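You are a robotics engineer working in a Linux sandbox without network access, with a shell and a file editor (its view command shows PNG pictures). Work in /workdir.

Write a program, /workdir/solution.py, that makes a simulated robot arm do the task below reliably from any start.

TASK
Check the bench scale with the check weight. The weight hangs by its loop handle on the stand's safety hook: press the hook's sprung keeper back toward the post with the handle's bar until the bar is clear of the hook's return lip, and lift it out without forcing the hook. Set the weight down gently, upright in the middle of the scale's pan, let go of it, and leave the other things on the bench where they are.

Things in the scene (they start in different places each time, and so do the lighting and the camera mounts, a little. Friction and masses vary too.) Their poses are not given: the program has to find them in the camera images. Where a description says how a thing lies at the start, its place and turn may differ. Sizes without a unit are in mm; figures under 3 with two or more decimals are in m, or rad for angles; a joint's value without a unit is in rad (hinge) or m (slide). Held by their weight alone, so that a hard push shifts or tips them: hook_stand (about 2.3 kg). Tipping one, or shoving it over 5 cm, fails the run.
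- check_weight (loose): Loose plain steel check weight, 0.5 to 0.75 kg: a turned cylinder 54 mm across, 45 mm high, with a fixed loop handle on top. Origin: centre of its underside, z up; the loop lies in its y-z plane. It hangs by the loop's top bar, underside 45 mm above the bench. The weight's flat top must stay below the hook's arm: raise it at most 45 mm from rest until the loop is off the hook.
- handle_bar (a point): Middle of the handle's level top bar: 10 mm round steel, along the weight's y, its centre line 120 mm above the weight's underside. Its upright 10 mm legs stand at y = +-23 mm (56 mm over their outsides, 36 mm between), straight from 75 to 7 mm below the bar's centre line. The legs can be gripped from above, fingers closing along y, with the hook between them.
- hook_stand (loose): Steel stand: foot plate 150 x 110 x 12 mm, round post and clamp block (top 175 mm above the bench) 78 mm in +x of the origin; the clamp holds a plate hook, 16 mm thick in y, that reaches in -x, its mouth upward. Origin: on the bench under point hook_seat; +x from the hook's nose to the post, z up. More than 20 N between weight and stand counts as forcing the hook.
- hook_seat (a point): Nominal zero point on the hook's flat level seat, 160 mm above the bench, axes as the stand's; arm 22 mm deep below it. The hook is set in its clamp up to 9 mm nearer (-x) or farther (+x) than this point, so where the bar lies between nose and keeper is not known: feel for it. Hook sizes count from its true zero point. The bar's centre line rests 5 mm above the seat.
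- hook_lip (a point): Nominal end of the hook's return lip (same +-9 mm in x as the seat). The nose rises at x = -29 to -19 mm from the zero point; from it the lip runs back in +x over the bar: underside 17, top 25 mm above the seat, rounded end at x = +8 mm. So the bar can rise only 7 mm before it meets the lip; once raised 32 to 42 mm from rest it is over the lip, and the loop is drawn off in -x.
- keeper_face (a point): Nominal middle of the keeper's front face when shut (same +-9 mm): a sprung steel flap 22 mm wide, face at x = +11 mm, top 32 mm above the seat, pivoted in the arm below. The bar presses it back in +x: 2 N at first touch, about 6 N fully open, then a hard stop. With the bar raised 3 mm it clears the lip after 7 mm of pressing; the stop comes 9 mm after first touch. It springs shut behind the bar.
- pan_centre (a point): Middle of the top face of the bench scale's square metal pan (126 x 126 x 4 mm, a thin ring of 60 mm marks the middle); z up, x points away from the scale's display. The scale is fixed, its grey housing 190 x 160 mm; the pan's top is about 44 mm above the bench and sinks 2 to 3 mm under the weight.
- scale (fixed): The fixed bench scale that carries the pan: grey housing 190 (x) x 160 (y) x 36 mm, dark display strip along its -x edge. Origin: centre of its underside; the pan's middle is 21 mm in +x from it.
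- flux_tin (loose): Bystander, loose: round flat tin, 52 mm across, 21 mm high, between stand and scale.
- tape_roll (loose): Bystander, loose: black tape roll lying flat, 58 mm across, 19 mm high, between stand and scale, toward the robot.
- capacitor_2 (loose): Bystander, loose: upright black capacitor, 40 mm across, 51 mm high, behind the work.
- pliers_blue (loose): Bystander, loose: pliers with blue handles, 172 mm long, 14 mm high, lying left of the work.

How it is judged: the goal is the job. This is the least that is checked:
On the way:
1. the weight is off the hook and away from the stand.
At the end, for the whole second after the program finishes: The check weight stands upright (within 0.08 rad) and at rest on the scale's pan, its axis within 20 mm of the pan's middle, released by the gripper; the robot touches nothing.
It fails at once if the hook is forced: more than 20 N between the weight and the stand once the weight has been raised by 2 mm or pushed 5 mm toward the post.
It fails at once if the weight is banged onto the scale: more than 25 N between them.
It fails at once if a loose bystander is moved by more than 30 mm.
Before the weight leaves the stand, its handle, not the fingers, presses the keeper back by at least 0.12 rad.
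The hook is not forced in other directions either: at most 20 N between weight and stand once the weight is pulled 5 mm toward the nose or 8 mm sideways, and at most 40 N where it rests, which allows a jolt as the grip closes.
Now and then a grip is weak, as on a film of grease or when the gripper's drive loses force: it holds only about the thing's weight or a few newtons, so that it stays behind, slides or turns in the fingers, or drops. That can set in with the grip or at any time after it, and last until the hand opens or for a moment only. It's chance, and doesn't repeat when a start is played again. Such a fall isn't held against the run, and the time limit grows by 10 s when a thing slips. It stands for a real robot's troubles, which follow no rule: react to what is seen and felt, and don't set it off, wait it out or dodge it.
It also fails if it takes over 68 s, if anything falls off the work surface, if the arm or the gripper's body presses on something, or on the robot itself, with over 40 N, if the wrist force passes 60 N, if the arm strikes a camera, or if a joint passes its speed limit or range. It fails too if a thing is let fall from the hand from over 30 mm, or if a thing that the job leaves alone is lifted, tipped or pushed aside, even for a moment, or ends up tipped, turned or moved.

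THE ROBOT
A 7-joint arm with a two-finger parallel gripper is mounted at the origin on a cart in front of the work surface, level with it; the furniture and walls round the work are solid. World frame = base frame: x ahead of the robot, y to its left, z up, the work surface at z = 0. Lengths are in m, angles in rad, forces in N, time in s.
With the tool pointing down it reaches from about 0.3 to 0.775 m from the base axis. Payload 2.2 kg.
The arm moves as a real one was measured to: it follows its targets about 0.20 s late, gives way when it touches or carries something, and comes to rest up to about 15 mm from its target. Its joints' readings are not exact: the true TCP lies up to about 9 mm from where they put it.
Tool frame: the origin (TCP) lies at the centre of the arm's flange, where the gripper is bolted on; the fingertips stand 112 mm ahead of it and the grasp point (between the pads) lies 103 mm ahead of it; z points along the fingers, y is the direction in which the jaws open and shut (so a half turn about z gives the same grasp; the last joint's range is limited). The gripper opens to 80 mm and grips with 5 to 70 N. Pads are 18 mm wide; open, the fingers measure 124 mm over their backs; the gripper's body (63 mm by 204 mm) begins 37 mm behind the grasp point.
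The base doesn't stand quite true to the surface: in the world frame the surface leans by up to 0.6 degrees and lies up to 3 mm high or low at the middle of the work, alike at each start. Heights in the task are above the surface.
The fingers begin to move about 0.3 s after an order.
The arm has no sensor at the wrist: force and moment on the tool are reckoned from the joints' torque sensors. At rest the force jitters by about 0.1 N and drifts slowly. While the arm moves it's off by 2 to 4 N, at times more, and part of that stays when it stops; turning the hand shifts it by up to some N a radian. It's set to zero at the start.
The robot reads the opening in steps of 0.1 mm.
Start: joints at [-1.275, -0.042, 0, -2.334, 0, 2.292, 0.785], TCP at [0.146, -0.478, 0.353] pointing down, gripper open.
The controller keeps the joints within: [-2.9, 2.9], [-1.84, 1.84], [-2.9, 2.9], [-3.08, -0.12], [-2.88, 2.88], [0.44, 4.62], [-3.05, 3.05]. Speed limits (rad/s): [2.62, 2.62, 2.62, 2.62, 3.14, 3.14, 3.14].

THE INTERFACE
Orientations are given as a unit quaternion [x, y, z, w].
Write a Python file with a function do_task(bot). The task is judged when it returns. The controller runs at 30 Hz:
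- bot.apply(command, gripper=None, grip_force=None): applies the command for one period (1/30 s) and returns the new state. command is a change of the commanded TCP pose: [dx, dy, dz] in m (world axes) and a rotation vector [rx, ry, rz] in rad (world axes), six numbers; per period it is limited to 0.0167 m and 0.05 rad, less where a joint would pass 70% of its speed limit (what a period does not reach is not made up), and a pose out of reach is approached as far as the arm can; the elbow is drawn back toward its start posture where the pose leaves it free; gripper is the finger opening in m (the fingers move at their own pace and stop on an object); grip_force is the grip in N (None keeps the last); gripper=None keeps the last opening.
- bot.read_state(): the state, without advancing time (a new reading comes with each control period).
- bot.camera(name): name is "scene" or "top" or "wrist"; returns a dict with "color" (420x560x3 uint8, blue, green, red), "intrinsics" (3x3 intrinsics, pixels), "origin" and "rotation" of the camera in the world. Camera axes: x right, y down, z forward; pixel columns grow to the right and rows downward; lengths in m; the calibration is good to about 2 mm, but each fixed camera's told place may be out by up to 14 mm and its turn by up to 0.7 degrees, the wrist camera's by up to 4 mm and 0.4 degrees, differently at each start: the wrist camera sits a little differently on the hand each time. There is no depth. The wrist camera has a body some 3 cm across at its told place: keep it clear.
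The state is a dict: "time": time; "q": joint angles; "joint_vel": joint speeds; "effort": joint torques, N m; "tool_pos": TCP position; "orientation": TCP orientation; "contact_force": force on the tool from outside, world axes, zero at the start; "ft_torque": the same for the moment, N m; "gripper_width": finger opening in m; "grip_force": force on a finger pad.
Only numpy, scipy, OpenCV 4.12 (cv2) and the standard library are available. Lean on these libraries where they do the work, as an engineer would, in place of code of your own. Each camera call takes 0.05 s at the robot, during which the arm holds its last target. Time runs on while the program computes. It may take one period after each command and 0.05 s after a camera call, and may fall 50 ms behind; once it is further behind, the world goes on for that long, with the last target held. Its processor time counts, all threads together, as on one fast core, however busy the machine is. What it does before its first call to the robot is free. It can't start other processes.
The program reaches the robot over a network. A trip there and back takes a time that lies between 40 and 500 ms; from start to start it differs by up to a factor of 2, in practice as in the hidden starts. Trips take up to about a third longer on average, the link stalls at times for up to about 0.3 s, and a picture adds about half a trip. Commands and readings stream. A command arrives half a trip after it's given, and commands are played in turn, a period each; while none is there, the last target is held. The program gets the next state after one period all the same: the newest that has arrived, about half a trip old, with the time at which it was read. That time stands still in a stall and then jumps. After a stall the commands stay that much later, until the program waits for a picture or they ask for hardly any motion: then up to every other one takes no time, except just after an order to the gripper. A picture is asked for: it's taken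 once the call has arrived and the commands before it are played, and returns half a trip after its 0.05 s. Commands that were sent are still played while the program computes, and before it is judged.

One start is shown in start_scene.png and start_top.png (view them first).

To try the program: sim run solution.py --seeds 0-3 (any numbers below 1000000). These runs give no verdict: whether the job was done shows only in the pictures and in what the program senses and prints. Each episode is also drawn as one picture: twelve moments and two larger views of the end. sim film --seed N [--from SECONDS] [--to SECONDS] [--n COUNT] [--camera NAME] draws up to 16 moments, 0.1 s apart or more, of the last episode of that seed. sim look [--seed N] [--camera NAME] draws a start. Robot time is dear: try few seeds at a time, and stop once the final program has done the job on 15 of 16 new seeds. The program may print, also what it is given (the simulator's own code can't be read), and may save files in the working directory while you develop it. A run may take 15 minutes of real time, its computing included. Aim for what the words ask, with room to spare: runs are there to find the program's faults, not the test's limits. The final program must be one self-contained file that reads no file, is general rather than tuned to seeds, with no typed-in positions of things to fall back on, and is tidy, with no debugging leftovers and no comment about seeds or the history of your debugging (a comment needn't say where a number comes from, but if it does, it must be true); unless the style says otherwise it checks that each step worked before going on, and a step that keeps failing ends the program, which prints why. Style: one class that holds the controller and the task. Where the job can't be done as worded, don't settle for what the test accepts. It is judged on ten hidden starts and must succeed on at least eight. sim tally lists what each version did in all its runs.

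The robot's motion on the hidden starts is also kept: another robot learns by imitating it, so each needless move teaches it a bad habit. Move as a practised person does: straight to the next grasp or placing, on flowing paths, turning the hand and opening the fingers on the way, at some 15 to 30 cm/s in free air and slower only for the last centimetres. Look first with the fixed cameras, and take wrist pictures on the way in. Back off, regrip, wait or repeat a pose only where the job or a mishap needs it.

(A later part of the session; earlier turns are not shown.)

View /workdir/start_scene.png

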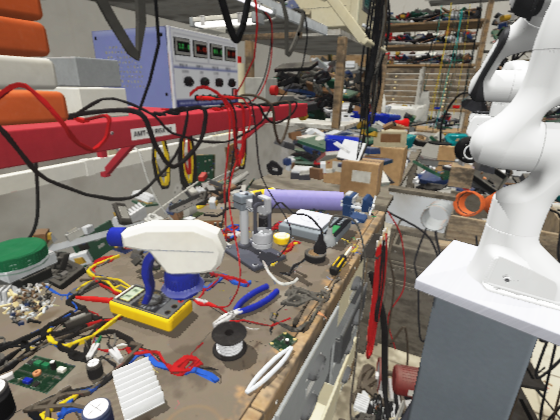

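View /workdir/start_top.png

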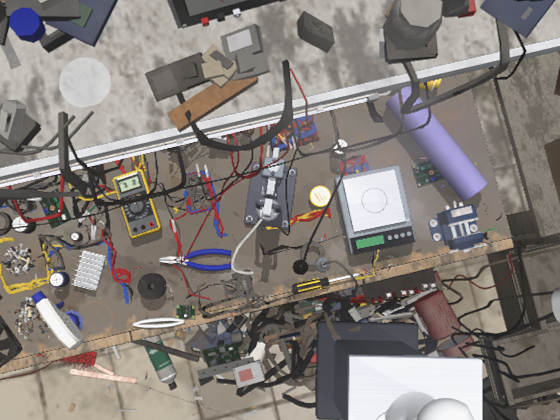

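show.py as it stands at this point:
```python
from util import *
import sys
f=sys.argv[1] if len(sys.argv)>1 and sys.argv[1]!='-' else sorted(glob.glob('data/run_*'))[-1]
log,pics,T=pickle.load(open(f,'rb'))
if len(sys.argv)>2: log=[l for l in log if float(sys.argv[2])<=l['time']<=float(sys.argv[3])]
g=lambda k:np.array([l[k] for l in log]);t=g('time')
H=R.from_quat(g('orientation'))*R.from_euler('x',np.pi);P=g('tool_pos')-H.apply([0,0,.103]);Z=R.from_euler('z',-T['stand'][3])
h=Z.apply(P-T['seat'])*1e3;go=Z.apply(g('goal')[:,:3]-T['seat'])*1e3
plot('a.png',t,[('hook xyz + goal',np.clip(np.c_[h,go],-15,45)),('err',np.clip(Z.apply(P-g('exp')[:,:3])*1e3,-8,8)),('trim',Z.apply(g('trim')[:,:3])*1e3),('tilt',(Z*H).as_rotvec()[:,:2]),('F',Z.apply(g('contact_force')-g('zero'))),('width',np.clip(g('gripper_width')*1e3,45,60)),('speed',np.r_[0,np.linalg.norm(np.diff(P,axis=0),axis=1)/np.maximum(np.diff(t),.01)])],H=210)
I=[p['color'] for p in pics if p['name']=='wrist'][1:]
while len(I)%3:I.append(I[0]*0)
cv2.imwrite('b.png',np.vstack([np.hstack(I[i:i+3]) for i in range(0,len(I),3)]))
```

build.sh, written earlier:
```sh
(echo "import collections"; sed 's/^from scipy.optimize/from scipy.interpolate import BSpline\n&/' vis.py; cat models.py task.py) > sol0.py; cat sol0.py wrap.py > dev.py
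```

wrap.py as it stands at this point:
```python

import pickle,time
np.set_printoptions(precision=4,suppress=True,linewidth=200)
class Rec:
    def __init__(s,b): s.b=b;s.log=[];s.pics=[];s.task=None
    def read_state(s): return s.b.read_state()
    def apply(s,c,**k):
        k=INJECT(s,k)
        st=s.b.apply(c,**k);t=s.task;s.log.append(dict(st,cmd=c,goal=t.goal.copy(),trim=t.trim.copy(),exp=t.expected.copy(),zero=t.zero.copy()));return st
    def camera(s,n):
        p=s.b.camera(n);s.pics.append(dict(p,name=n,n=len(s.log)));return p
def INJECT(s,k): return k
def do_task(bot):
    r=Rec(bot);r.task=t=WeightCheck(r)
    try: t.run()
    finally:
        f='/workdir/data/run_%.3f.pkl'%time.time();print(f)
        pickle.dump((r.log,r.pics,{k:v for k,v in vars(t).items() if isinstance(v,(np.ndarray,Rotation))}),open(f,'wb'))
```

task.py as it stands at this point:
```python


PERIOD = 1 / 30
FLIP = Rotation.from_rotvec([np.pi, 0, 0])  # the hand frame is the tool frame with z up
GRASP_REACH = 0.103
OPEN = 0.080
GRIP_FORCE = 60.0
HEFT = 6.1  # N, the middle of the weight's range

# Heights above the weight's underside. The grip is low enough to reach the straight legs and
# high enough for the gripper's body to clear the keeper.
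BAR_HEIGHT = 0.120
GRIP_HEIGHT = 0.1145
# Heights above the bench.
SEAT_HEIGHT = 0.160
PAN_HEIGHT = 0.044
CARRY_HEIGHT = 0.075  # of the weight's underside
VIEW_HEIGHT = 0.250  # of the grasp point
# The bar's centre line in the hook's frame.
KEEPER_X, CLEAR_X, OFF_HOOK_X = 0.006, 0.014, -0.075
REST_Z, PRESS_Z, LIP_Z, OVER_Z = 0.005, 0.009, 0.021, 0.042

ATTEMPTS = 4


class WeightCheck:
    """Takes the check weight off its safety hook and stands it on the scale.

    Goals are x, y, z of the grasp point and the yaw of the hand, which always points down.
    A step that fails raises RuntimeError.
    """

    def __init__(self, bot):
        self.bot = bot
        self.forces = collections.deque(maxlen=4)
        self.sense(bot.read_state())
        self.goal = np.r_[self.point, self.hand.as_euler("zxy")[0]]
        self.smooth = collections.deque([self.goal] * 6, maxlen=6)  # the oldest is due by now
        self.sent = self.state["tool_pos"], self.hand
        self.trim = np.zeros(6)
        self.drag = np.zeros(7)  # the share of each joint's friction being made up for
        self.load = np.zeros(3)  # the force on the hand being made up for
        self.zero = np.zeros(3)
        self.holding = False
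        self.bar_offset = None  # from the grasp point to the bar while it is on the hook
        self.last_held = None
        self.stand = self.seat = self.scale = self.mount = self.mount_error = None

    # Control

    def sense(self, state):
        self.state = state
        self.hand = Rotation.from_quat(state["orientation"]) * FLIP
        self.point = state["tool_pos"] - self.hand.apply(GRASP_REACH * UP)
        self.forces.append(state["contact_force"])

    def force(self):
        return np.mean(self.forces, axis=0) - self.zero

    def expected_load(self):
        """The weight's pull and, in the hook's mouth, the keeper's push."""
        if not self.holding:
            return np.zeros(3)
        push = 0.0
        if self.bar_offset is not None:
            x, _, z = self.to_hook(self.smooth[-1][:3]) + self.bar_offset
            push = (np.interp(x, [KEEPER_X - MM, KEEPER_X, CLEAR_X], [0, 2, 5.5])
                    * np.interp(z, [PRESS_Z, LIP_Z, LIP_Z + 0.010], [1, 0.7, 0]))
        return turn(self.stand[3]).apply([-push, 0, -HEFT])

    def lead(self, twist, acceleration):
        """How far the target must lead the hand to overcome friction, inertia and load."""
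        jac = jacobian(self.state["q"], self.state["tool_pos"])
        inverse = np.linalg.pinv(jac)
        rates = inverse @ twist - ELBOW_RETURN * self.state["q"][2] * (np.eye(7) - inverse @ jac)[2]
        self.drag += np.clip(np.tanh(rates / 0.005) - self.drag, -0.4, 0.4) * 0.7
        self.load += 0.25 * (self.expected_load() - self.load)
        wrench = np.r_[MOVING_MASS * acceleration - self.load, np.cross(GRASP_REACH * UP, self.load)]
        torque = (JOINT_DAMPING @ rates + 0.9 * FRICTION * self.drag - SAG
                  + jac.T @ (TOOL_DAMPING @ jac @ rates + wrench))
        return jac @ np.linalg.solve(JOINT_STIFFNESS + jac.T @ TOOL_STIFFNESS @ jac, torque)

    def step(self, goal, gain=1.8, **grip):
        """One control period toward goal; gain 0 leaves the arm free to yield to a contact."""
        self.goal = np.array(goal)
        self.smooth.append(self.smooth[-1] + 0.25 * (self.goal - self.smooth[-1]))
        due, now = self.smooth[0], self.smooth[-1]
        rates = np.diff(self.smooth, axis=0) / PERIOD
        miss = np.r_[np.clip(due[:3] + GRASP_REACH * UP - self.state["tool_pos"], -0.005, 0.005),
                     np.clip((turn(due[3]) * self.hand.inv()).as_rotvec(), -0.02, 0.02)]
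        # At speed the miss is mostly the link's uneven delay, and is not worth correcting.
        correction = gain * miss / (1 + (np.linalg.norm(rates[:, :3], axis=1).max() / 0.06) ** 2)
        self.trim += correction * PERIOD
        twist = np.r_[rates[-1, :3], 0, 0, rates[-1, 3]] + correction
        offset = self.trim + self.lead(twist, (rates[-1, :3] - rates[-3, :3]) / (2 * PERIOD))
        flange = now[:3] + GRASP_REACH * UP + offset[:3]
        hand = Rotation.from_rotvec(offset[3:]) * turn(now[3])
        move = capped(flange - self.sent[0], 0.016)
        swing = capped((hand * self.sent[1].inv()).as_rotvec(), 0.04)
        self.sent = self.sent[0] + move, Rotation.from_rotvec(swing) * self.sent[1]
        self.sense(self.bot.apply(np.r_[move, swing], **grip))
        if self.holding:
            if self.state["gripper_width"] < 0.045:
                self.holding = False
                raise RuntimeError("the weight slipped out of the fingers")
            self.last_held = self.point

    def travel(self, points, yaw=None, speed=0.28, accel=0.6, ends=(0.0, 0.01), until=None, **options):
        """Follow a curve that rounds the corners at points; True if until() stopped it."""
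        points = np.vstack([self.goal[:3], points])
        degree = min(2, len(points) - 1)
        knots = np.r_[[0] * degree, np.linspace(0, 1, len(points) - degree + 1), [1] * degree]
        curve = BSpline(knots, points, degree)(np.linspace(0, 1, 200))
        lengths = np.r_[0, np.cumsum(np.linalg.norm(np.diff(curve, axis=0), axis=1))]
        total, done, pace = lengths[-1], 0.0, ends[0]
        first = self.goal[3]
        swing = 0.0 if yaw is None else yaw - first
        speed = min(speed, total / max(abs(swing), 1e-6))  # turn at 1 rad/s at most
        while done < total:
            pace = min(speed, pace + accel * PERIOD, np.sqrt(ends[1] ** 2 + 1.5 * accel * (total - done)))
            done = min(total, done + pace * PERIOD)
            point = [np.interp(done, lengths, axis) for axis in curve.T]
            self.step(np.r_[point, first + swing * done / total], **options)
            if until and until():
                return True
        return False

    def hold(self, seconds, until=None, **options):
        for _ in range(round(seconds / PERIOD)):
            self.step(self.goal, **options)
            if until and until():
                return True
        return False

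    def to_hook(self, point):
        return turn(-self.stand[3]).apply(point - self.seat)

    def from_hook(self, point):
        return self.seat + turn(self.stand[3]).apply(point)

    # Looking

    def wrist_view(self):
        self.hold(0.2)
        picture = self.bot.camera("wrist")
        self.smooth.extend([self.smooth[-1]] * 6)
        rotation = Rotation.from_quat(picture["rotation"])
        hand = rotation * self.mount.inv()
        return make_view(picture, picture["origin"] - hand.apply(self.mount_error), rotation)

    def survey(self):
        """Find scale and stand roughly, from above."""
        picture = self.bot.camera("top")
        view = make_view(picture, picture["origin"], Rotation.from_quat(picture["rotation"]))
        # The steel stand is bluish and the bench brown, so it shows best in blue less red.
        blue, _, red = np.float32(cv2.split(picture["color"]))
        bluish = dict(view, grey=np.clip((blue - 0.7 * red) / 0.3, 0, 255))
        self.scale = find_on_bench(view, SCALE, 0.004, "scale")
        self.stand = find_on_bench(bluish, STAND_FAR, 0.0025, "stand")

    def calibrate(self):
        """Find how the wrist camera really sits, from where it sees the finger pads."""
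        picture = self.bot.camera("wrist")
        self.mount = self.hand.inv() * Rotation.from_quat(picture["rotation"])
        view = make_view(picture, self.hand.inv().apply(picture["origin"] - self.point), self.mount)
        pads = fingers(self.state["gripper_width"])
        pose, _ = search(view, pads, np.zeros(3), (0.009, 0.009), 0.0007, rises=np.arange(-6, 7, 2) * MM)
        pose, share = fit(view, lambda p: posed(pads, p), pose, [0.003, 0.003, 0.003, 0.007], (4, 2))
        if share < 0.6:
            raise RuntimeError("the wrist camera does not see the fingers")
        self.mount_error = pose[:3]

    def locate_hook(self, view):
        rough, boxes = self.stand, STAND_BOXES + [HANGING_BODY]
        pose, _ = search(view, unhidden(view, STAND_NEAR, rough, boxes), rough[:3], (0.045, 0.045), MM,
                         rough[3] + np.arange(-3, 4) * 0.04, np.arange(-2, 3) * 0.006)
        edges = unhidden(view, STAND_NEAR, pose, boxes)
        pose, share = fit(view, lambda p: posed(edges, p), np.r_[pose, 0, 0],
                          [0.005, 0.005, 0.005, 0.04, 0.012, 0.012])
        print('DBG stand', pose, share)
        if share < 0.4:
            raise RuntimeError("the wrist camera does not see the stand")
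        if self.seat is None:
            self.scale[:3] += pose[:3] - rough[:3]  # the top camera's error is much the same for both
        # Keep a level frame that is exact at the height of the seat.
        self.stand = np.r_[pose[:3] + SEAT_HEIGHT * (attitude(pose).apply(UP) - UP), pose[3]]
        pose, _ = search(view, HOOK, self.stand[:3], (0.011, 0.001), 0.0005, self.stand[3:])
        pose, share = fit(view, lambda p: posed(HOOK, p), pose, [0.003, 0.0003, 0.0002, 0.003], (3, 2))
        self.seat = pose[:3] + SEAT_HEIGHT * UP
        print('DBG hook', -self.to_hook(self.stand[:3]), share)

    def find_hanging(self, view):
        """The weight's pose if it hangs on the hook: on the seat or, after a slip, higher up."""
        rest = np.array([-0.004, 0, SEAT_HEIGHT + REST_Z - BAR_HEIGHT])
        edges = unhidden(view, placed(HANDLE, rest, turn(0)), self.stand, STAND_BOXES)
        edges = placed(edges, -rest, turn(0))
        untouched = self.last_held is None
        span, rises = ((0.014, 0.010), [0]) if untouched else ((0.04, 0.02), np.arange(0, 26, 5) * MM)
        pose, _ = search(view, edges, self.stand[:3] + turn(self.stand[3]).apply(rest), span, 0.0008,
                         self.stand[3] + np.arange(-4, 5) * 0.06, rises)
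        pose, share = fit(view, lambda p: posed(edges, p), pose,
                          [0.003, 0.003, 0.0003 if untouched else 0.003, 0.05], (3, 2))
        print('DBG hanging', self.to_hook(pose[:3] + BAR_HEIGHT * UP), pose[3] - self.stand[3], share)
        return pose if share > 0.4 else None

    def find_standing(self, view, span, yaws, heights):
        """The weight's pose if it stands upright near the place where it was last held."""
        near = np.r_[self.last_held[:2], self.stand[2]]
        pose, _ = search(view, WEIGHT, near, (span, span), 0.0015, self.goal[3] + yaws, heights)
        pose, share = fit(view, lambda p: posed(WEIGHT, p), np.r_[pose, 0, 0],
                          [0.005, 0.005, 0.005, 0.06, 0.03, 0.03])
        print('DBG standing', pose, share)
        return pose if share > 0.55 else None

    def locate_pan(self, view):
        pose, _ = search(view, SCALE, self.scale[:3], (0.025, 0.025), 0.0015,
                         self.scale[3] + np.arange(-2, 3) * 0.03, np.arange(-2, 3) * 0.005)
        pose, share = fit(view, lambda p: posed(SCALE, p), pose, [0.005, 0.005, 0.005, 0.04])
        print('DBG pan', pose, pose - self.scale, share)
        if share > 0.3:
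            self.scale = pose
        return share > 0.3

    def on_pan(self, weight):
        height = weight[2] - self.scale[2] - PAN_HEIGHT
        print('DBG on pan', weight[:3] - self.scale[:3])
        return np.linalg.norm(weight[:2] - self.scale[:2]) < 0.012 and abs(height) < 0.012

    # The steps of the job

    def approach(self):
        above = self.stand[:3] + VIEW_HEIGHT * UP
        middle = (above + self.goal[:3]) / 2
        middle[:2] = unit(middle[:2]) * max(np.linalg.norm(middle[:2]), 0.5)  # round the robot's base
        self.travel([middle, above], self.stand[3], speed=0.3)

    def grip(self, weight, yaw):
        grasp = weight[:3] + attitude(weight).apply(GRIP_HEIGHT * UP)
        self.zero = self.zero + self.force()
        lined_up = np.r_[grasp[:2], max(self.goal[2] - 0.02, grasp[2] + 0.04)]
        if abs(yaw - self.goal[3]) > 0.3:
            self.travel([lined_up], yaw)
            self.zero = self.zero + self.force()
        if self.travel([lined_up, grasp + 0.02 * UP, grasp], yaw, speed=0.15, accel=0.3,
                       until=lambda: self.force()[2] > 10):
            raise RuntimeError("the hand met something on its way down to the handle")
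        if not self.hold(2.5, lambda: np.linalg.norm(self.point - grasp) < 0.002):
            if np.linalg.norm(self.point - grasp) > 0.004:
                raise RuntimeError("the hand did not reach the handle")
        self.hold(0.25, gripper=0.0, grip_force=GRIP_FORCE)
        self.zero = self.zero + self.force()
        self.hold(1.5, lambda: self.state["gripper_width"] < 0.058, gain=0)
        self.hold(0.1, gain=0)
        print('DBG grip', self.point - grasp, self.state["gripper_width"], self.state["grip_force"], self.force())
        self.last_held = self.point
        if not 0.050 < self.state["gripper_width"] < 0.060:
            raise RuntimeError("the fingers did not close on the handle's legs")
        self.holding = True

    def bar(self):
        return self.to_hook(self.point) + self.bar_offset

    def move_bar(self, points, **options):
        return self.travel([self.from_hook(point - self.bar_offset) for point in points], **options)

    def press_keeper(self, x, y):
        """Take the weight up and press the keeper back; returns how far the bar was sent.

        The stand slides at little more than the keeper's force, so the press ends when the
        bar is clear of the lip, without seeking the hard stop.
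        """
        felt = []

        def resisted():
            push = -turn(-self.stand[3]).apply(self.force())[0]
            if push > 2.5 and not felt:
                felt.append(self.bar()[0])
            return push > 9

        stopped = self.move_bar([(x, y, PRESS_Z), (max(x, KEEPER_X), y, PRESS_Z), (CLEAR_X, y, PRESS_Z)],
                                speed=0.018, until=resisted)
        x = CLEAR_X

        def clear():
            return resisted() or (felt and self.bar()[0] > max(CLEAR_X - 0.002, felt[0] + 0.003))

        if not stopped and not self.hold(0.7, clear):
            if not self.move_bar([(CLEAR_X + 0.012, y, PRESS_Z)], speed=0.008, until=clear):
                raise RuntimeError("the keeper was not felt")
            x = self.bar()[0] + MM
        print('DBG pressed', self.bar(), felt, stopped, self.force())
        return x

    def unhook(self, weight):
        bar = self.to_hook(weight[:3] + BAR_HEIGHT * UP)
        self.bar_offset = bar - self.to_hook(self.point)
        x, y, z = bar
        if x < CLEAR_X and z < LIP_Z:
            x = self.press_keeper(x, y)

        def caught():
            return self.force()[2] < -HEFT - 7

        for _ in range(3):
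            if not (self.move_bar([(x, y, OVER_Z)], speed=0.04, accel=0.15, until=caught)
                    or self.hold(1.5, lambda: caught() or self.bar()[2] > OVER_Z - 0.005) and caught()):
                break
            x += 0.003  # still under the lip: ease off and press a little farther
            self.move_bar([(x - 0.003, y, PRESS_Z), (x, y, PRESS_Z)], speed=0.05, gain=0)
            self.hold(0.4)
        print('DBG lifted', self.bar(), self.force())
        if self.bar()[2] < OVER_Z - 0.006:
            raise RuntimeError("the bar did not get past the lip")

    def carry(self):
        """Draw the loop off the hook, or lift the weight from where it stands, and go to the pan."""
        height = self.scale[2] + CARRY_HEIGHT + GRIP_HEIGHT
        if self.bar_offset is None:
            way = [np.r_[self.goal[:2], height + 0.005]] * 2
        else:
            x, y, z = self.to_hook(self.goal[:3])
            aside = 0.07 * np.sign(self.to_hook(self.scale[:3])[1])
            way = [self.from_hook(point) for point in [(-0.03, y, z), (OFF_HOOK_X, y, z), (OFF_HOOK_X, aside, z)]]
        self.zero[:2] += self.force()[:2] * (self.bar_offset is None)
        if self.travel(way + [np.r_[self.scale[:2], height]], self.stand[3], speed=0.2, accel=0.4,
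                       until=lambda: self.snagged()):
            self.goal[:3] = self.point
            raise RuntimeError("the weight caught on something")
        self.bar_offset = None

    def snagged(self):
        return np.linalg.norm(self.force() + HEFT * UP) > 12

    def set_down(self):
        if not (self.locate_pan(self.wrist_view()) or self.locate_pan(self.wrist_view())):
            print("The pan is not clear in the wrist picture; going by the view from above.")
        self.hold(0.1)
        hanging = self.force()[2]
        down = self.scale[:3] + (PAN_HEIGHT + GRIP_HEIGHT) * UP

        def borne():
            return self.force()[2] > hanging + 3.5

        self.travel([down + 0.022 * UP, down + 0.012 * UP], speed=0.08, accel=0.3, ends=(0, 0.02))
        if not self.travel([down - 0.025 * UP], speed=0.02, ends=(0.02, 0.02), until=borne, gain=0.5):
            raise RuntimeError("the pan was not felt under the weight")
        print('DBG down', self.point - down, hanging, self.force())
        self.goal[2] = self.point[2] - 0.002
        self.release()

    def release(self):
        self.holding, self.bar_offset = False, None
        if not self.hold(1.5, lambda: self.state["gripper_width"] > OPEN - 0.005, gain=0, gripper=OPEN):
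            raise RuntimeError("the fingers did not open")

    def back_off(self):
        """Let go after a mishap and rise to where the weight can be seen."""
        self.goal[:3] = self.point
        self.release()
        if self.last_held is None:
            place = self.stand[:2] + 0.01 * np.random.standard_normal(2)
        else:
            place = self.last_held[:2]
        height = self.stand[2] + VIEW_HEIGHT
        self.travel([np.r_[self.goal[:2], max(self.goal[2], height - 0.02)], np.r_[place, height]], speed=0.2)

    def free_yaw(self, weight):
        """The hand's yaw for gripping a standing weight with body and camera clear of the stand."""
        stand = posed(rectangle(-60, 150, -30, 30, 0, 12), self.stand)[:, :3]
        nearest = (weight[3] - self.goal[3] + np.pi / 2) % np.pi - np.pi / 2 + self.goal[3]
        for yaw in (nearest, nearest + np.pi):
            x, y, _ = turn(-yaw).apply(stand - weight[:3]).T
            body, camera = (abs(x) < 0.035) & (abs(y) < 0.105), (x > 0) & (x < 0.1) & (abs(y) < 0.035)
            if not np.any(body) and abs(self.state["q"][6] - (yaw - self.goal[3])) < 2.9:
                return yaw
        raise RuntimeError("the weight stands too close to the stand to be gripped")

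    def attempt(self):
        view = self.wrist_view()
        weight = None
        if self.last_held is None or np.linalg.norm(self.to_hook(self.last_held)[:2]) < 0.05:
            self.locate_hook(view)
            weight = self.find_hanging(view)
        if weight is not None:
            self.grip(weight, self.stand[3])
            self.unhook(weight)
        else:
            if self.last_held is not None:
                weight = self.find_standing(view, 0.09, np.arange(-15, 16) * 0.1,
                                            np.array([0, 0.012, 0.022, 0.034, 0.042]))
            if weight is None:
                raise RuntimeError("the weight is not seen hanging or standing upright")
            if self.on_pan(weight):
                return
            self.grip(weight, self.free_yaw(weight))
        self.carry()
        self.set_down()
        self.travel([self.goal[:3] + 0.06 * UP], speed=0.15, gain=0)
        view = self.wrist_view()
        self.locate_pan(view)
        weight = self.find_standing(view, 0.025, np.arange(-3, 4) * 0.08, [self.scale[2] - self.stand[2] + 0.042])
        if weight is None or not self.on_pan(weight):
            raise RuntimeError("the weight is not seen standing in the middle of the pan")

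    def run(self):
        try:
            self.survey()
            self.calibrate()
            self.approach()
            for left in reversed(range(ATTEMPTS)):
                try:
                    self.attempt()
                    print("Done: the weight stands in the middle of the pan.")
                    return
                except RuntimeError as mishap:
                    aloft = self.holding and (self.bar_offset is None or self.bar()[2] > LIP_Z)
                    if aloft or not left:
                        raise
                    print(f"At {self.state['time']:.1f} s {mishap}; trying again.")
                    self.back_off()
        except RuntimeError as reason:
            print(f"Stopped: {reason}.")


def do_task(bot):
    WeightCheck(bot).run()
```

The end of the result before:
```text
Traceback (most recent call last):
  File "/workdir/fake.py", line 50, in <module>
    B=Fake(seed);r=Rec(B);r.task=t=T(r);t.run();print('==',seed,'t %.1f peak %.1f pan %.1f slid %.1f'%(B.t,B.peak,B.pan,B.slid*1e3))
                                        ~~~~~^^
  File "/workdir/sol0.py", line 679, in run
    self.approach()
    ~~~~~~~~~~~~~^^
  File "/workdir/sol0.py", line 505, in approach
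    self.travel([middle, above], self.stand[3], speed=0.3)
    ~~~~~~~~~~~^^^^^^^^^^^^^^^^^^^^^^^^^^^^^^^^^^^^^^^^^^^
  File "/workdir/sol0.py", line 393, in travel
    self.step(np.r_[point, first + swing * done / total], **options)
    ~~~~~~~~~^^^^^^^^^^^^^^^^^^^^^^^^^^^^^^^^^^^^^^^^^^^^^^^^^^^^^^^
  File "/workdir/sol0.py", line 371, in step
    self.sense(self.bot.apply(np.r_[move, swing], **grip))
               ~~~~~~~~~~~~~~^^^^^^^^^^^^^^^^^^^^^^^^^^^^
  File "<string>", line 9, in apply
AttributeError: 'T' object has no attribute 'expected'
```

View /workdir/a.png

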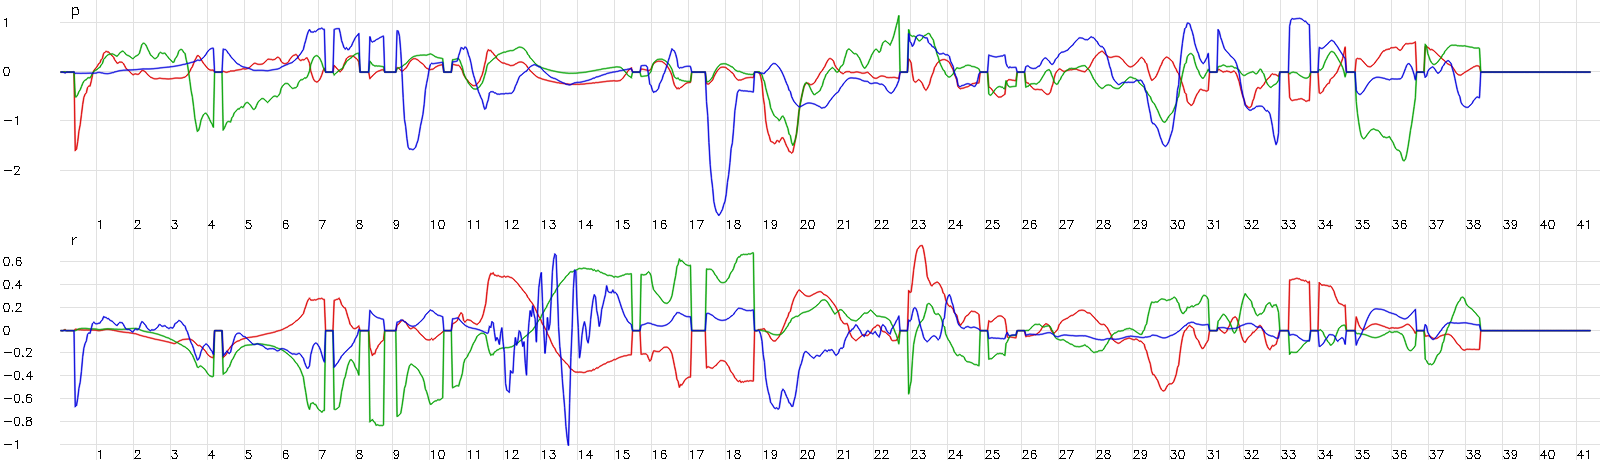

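```bash
cd /workdir; sed -i 's/t.expected.copy()/t.smooth[0].copy()/' wrap.py; sh build.sh; python3 fake.py 'range(5)' && python3 show.py fake.pkl
```

View /workdir/a.png

```text
DBG grip [-0.0003 -0.0002  0.0006] 0.0546 0 [0.6604 0.0809 0.8413]
DBG pressed [0.0126 0.0007 0.0074] [np.float64(0.007372938658344261)] False [-5.153  -1.1138 -6.6799]
DBG lifted [0.0146 0.0003 0.0374] [ 1.4181 -0.3102 -7.8703]
DBG down [ 0.0013  0.0004 -0.0011] -6.566932181528284 [ 0.1634  0.5748 -2.487 ]
DBG on pan [0.0016 0.001  0.0417]
Done: the weight stands in the middle of the pan.
== 0 t 14.5 peak 8.2 pan 6.1 slid 0.9
DBG grip [ 0.      0.0005 -0.0012] 0.0546 0 [ 0.4329 -0.5443  0.1846]
DBG pressed [ 0.0123 -0.0002  0.01  ] [np.float64(0.007530538695211042)] False [-4.3651 -2.156  -5.6657]
DBG lifted [0.0137 0.0005 0.038 ] [ 0.6762 -1.048  -7.5389]
DBG down [ 0.0021  0.0001 -0.0027] -6.308305757134637 [-0.3826 -0.1239 -2.7758]
DBG on pan [ 0.0015 -0.0005  0.0416]
Done: the weight stands in the middle of the pan.
== 1 t 15.4 peak 5.1 pan 6.0 slid 0.0
DBG grip [ 0.0003 -0.0003 -0.0006] 0.0546 0 [0.1863 0.4316 0.6594]
DBG pressed [0.0121 0.0002 0.0097] [np.float64(0.00768447700473942)] False [-4.145  -0.3662 -4.9261]
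DBG lifted [ 0.0145 -0.0001  0.038 ] [ 0.9396  0.1794 -6.4054]
DBG down [-0.0006 -0.0006 -0.0022] -5.644997046288542 [ 0.0796 -0.0009 -1.4753]
DBG on pan [-0.0004 -0.0003  0.0414]
Done: the weight stands in the middle of the pan.
== 2 t 13.7 peak 6.8 pan 6.4 slid 0.0
DBG grip [ 0.0004  0.0007 -0.0006] 0.0546 0 [ 0.5638 -0.1317 -0.7693]
DBG pressed [0.0124 0.0002 0.0094] [np.float64(0.008029909958036055)] False [-4.6663  0.3157 -6.0153]
DBG lifted [0.0149 0.0001 0.0375] [ 1.0133 -1.0115 -7.7939]
DBG down [ 0.0011 -0.0009 -0.0018] -6.742964356714443 [-0.341  -0.4526 -2.8775]
DBG on pan [ 0.001  -0.0013  0.0421]
Done: the weight stands in the middle of the pan.
== 3 t 15.3 peak 5.4 pan 4.7 slid 0.0
DBG grip [-0.0004 -0.0002 -0.0016] 0.0546 0 [ 0.8521 -0.5137 -0.7482]
DBG pressed [0.0123 0.0009 0.0088] [np.float64(0.0076446612092153695)] False [-4.7324 -1.5779 -6.2086]
DBG lifted [0.0155 0.0001 0.0373] [ 0.8467 -0.48   -7.6264]
DBG down [ 0.0009 -0.0005 -0.0031] -6.5741294684760625 [-0.3605 -0.0204 -2.9579]
DBG on pan [0.001  0.0002 0.0417]
Done: the weight stands in the middle of the pan.
== 4 t 15.0 peak 5.6 pan 6.0 slid 0.0
```

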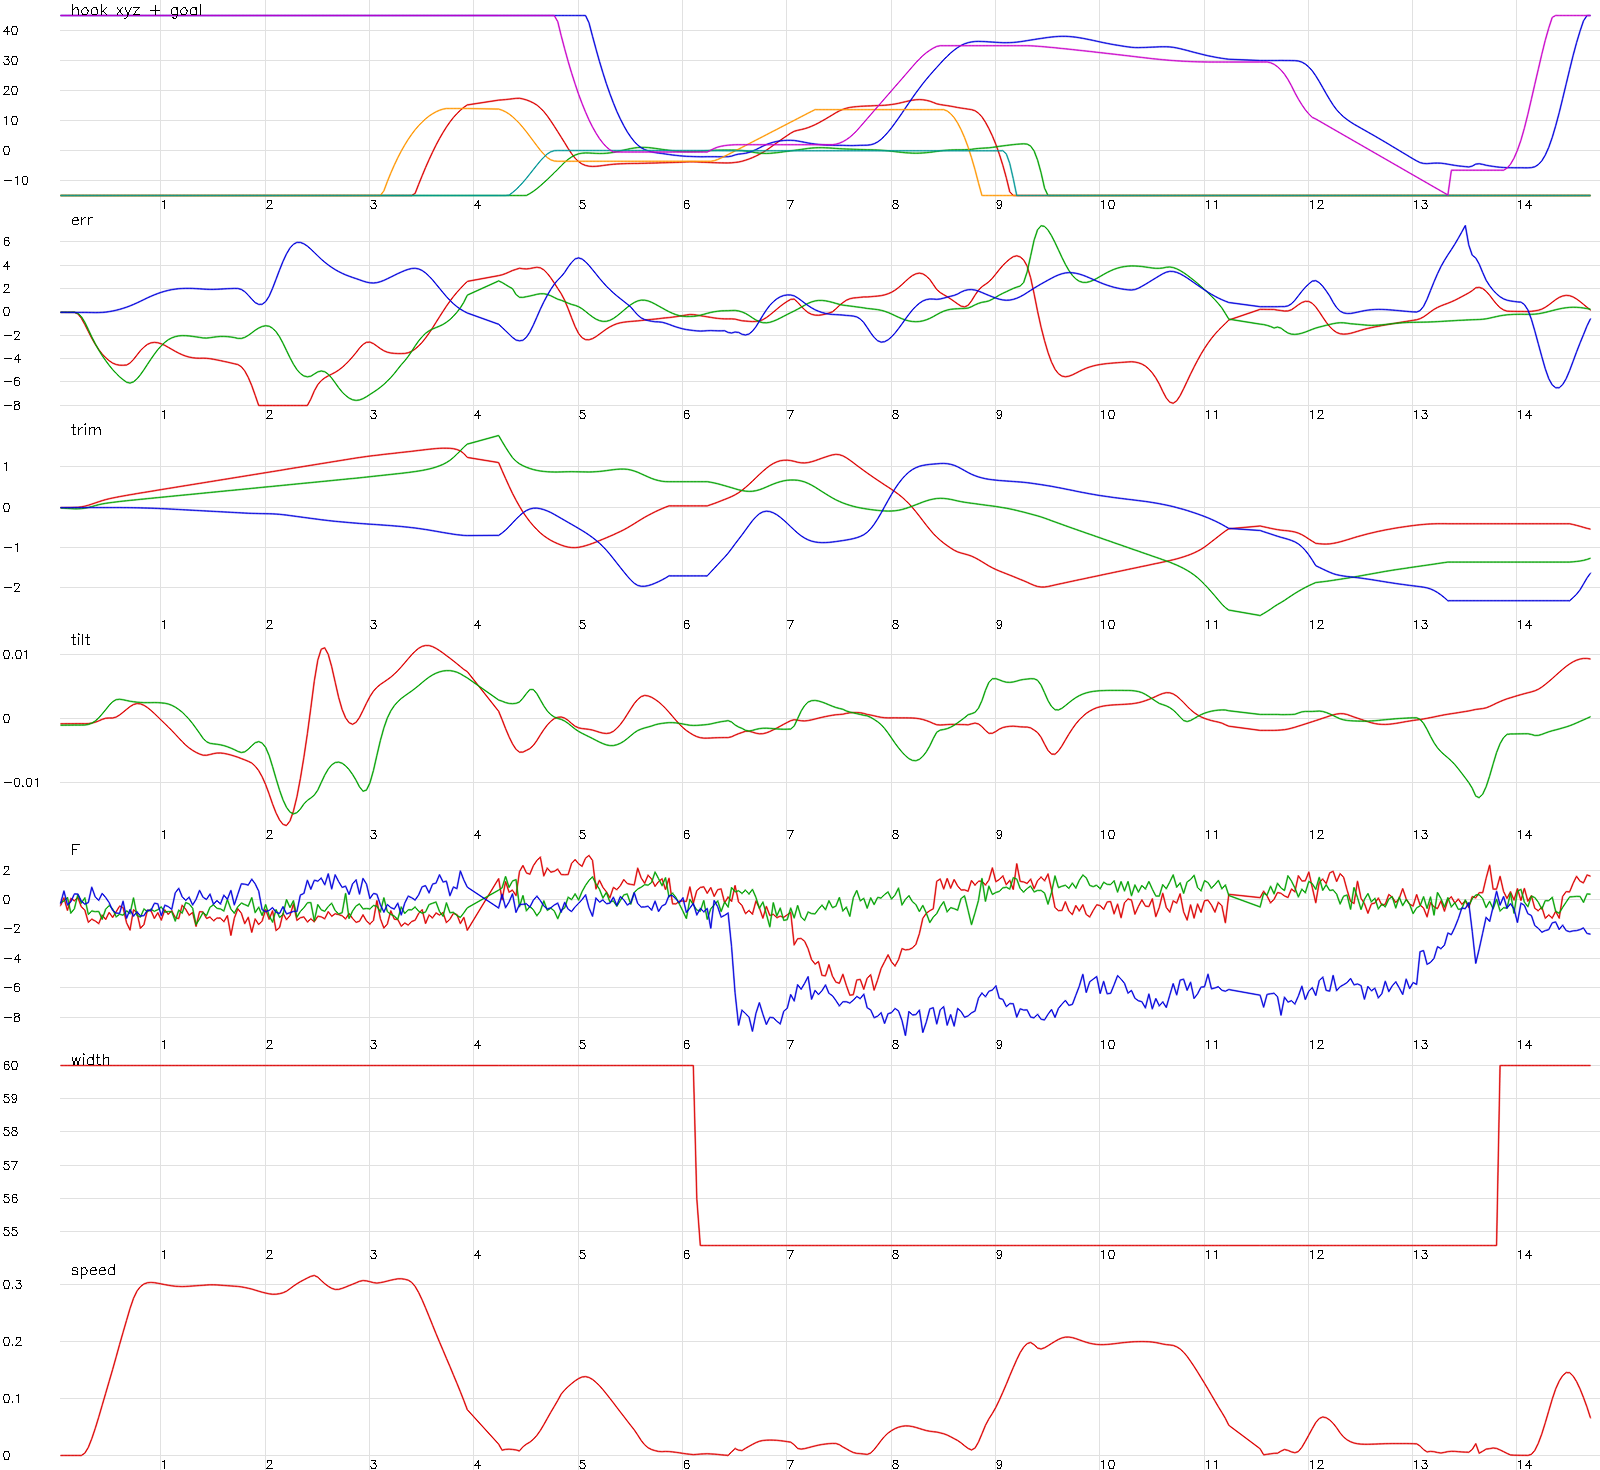

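```bash
cd /workdir; python3 - <<'E'
s=open('task.py').read()
s=s.replace('''    def to_hook(self''','''    def halt(self, point):
        """Drop the rest of a move and stay at point."""
        self.goal = np.r_[point, self.goal[3]]
        self.smooth.extend([self.goal] * self.smooth.maxlen)

    def to_hook(self''')
s=s.replace("        self.goal[2] = self.point[2] - 0.002\n","        self.halt(np.r_[self.goal[:2], self.point[2] - 0.002])\n")
s=s.replace("self.goal[:3] = self.point\n","self.halt(self.point)\n")
open('task.py','w').write(s)
E
sh build.sh; sim run dev.py --seeds 2-5; python3 show.py
```

View /workdir/a.png

```text
seed 2: ran (16.15 s, 0.22 s of it while the program computed)
  peaks (forces smoothed over 0.04 s; joint_speed as a share of its limit): {'wrist_N': 6.33, 'joint_speed': 0.24}
  printed:
    DBG stand [ 0.5669  0.1208  0.0011 -0.1435 -0.0205 -0.0091] 0.8962962962962963
    DBG hook [-0.0034  0.      0.16  ] 0.7
    DBG hanging [-0.001  -0.0015  0.005 ] -0.034953015025075806 0.9523809523809523
    DBG grip [-0.0001  0.0003 -0.0034] 0.054627 59.999633801635355 [ 0.7403 -0.2525 -0.3856]
    DBG pressed [ 0.0126 -0.0024  0.0116] [np.float64(0.006668187858901284)] False [-5.8518  0.6118 -6.8559]
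    DBG lifted [ 0.0144 -0.0009  0.0377] [ 0.1359 -0.5603 -8.4035]
    DBG pan [ 0.4896  0.3684  0.0002 -0.0214] [ 0.0026  0.0021 -0.0009 -0.0038] 0.6153846153846154
    DBG down [ 0.0006  0.0011 -0.0028] -6.387672914545362 [-0.521  -0.8527 -2.8473]
    DBG pan [ 0.4896  0.3679 -0.0013 -0.0225] [-0.     -0.0004 -0.0015 -0.0011] 0.6794871794871795
    DBG standing [ 0.4916  0.3678  0.0435 -0.169  -0.0153 -0.0146] 0.890625
    DBG on pan [ 0.002  -0.0001  0.0448]
    Done: the weight stands in the middle of the pan.
    /workdir/data/run_1799222814.011.pkl
seed 3: ran (16.74 s, 0.21 s of it while the program computed)
  peaks (forces smoothed over 0.04 s; joint_speed as a share of its limit): {'wrist_N': 6.87, 'joint_speed': 0.26}
  printed:
    DBG stand [ 0.5202  0.3416 -0.0001  0.0405 -0.0103 -0.0131] 0.7969924812030075
    DBG hook [-0.0071  0.0008  0.16  ] 0.9
    DBG hanging [ 0.0029 -0.0011  0.0051] 0.017687796933296057 0.8604651162790697
    DBG grip [ 0.0003  0.0006 -0.0024] 0.054627 59.99876948422752 [0.2952 0.2293 0.7975]
    DBG pressed [ 0.0124 -0.0023  0.0104] [np.float64(0.007960128102455957)] False [-4.91   -2.0891 -6.8084]
    DBG lifted [ 0.0146 -0.0001  0.0372] [-0.404  -0.7363 -8.1003]
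    DBG pan [ 0.5199  0.0557  0.0003 -0.0775] [-0.0061  0.0038  0.0005 -0.0105] 0.5641025641025641
    DBG down [ 0.0008 -0.0011 -0.003 ] -7.206608969127 [-0.4227 -1.2148 -3.6644]
    DBG pan [ 0.5196  0.0551 -0.0018 -0.0728] [-0.0003 -0.0005 -0.0022  0.0047] 0.5512820512820513
    DBG standing [ 0.5205  0.0534  0.0442  0.0511 -0.0121 -0.0014] 0.78125
    DBG on pan [ 0.0009 -0.0018  0.046 ]
    Done: the weight stands in the middle of the pan.
    /workdir/data/run_1799222814.180.pkl
seed 4: ran (17.13 s, 0.21 s of it while the program computed)
  peaks (forces smoothed over 0.04 s; joint_speed as a share of its limit): {'wrist_N': 7.18, 'joint_speed': 0.22}
  printed:
    DBG stand [ 0.5496  0.1131  0.0003 -0.2546 -0.0111 -0.0058] 0.6641221374045801
    DBG hook [0.0008 0.0007 0.1601] 0.6
    DBG hanging [-0.0047 -0.001   0.0051] 0.04024261091672415 0.851063829787234
    DBG grip [0.0003 0.0005 0.0003] 0.054496 59.99855765607208 [ 1.2845 -0.772   1.2551]
    DBG pressed [ 0.0127 -0.0014  0.0113] [np.float64(0.007025111112610758)] False [-5.0836  0.7351 -4.8695]
    DBG lifted [ 0.0146 -0.0003  0.0373] [ 0.0399  0.3824 -6.5529]
    DBG pan [ 0.4865  0.356   0.0002 -0.0663] [-0.001   0.0053 -0.0002  0.009 ] 0.6794871794871795
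    DBG down [0.0001 0.001  0.0004] -5.638783548510629 [ 0.2026  0.6454 -2.0965]
    DBG pan [ 0.487   0.3557  0.0005 -0.0657] [ 0.0005 -0.0003  0.0004  0.0006] 0.6025641025641025
    DBG standing [ 0.4881  0.356   0.0439 -0.2142 -0.0082 -0.0117] 0.734375
    DBG on pan [0.0011 0.0003 0.0434]
    Done: the weight stands in the middle of the pan.
    /workdir/data/run_1799222815.530.pkl
seed 5: ran (16.58 s, 0.22 s of it while the program computed)
  peaks (forces smoothed over 0.04 s; joint_speed as a share of its limit): {'wrist_N': 9.1, 'joint_speed': 0.24}
  printed:
    DBG stand [ 0.4823  0.0666 -0.0001  0.1714 -0.0139 -0.0049] 0.8549618320610687
    DBG hook [ 0.0036 -0.0001  0.1601] 0.7
    DBG hanging [-0.0079  0.0016  0.005 ] 0.01911138471644555 0.8837209302325582
    DBG grip [ 0.0007  0.0009 -0.001 ] 0.054627 59.9976409150986 [ 0.0523 -0.1515 -0.6147]
    DBG pressed [0.0123 0.0013 0.009 ] [np.float64(0.00607743938657531)] False [-6.7398 -1.5139 -8.8839]
    DBG lifted [0.0153 0.0014 0.0371] [-0.2234 -0.2693 -9.964 ]
    DBG pan [0.4681 0.3595 0.     0.0296] [ 0.0011  0.006  -0.      0.0031] 0.6153846153846154
    DBG down [ 0.0008  0.0007 -0.0012] -8.822701588145792 [-1.3542 -1.7241 -5.3094]
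    DBG pan [0.4688 0.3583 0.0009 0.0227] [ 0.0007 -0.0012  0.0009 -0.0068] 0.5384615384615384
    DBG standing [ 0.4718  0.3581  0.0426  0.1998 -0.0131 -0.0192] 0.8125
    DBG on pan [ 0.0031 -0.0002  0.0417]
    Done: the weight stands in the middle of the pan.
    /workdir/data/run_1799222815.161.pkl
seed 2 drawn, picture: /workdir/pics/film_10_2.png
seed 3 drawn, picture: /workdir/pics/film_10_3.png
seed 4 drawn, picture: /workdir/pics/film_10_4.png
seed 5 drawn, picture: /workdir/pics/film_10_5.png
4 run
```

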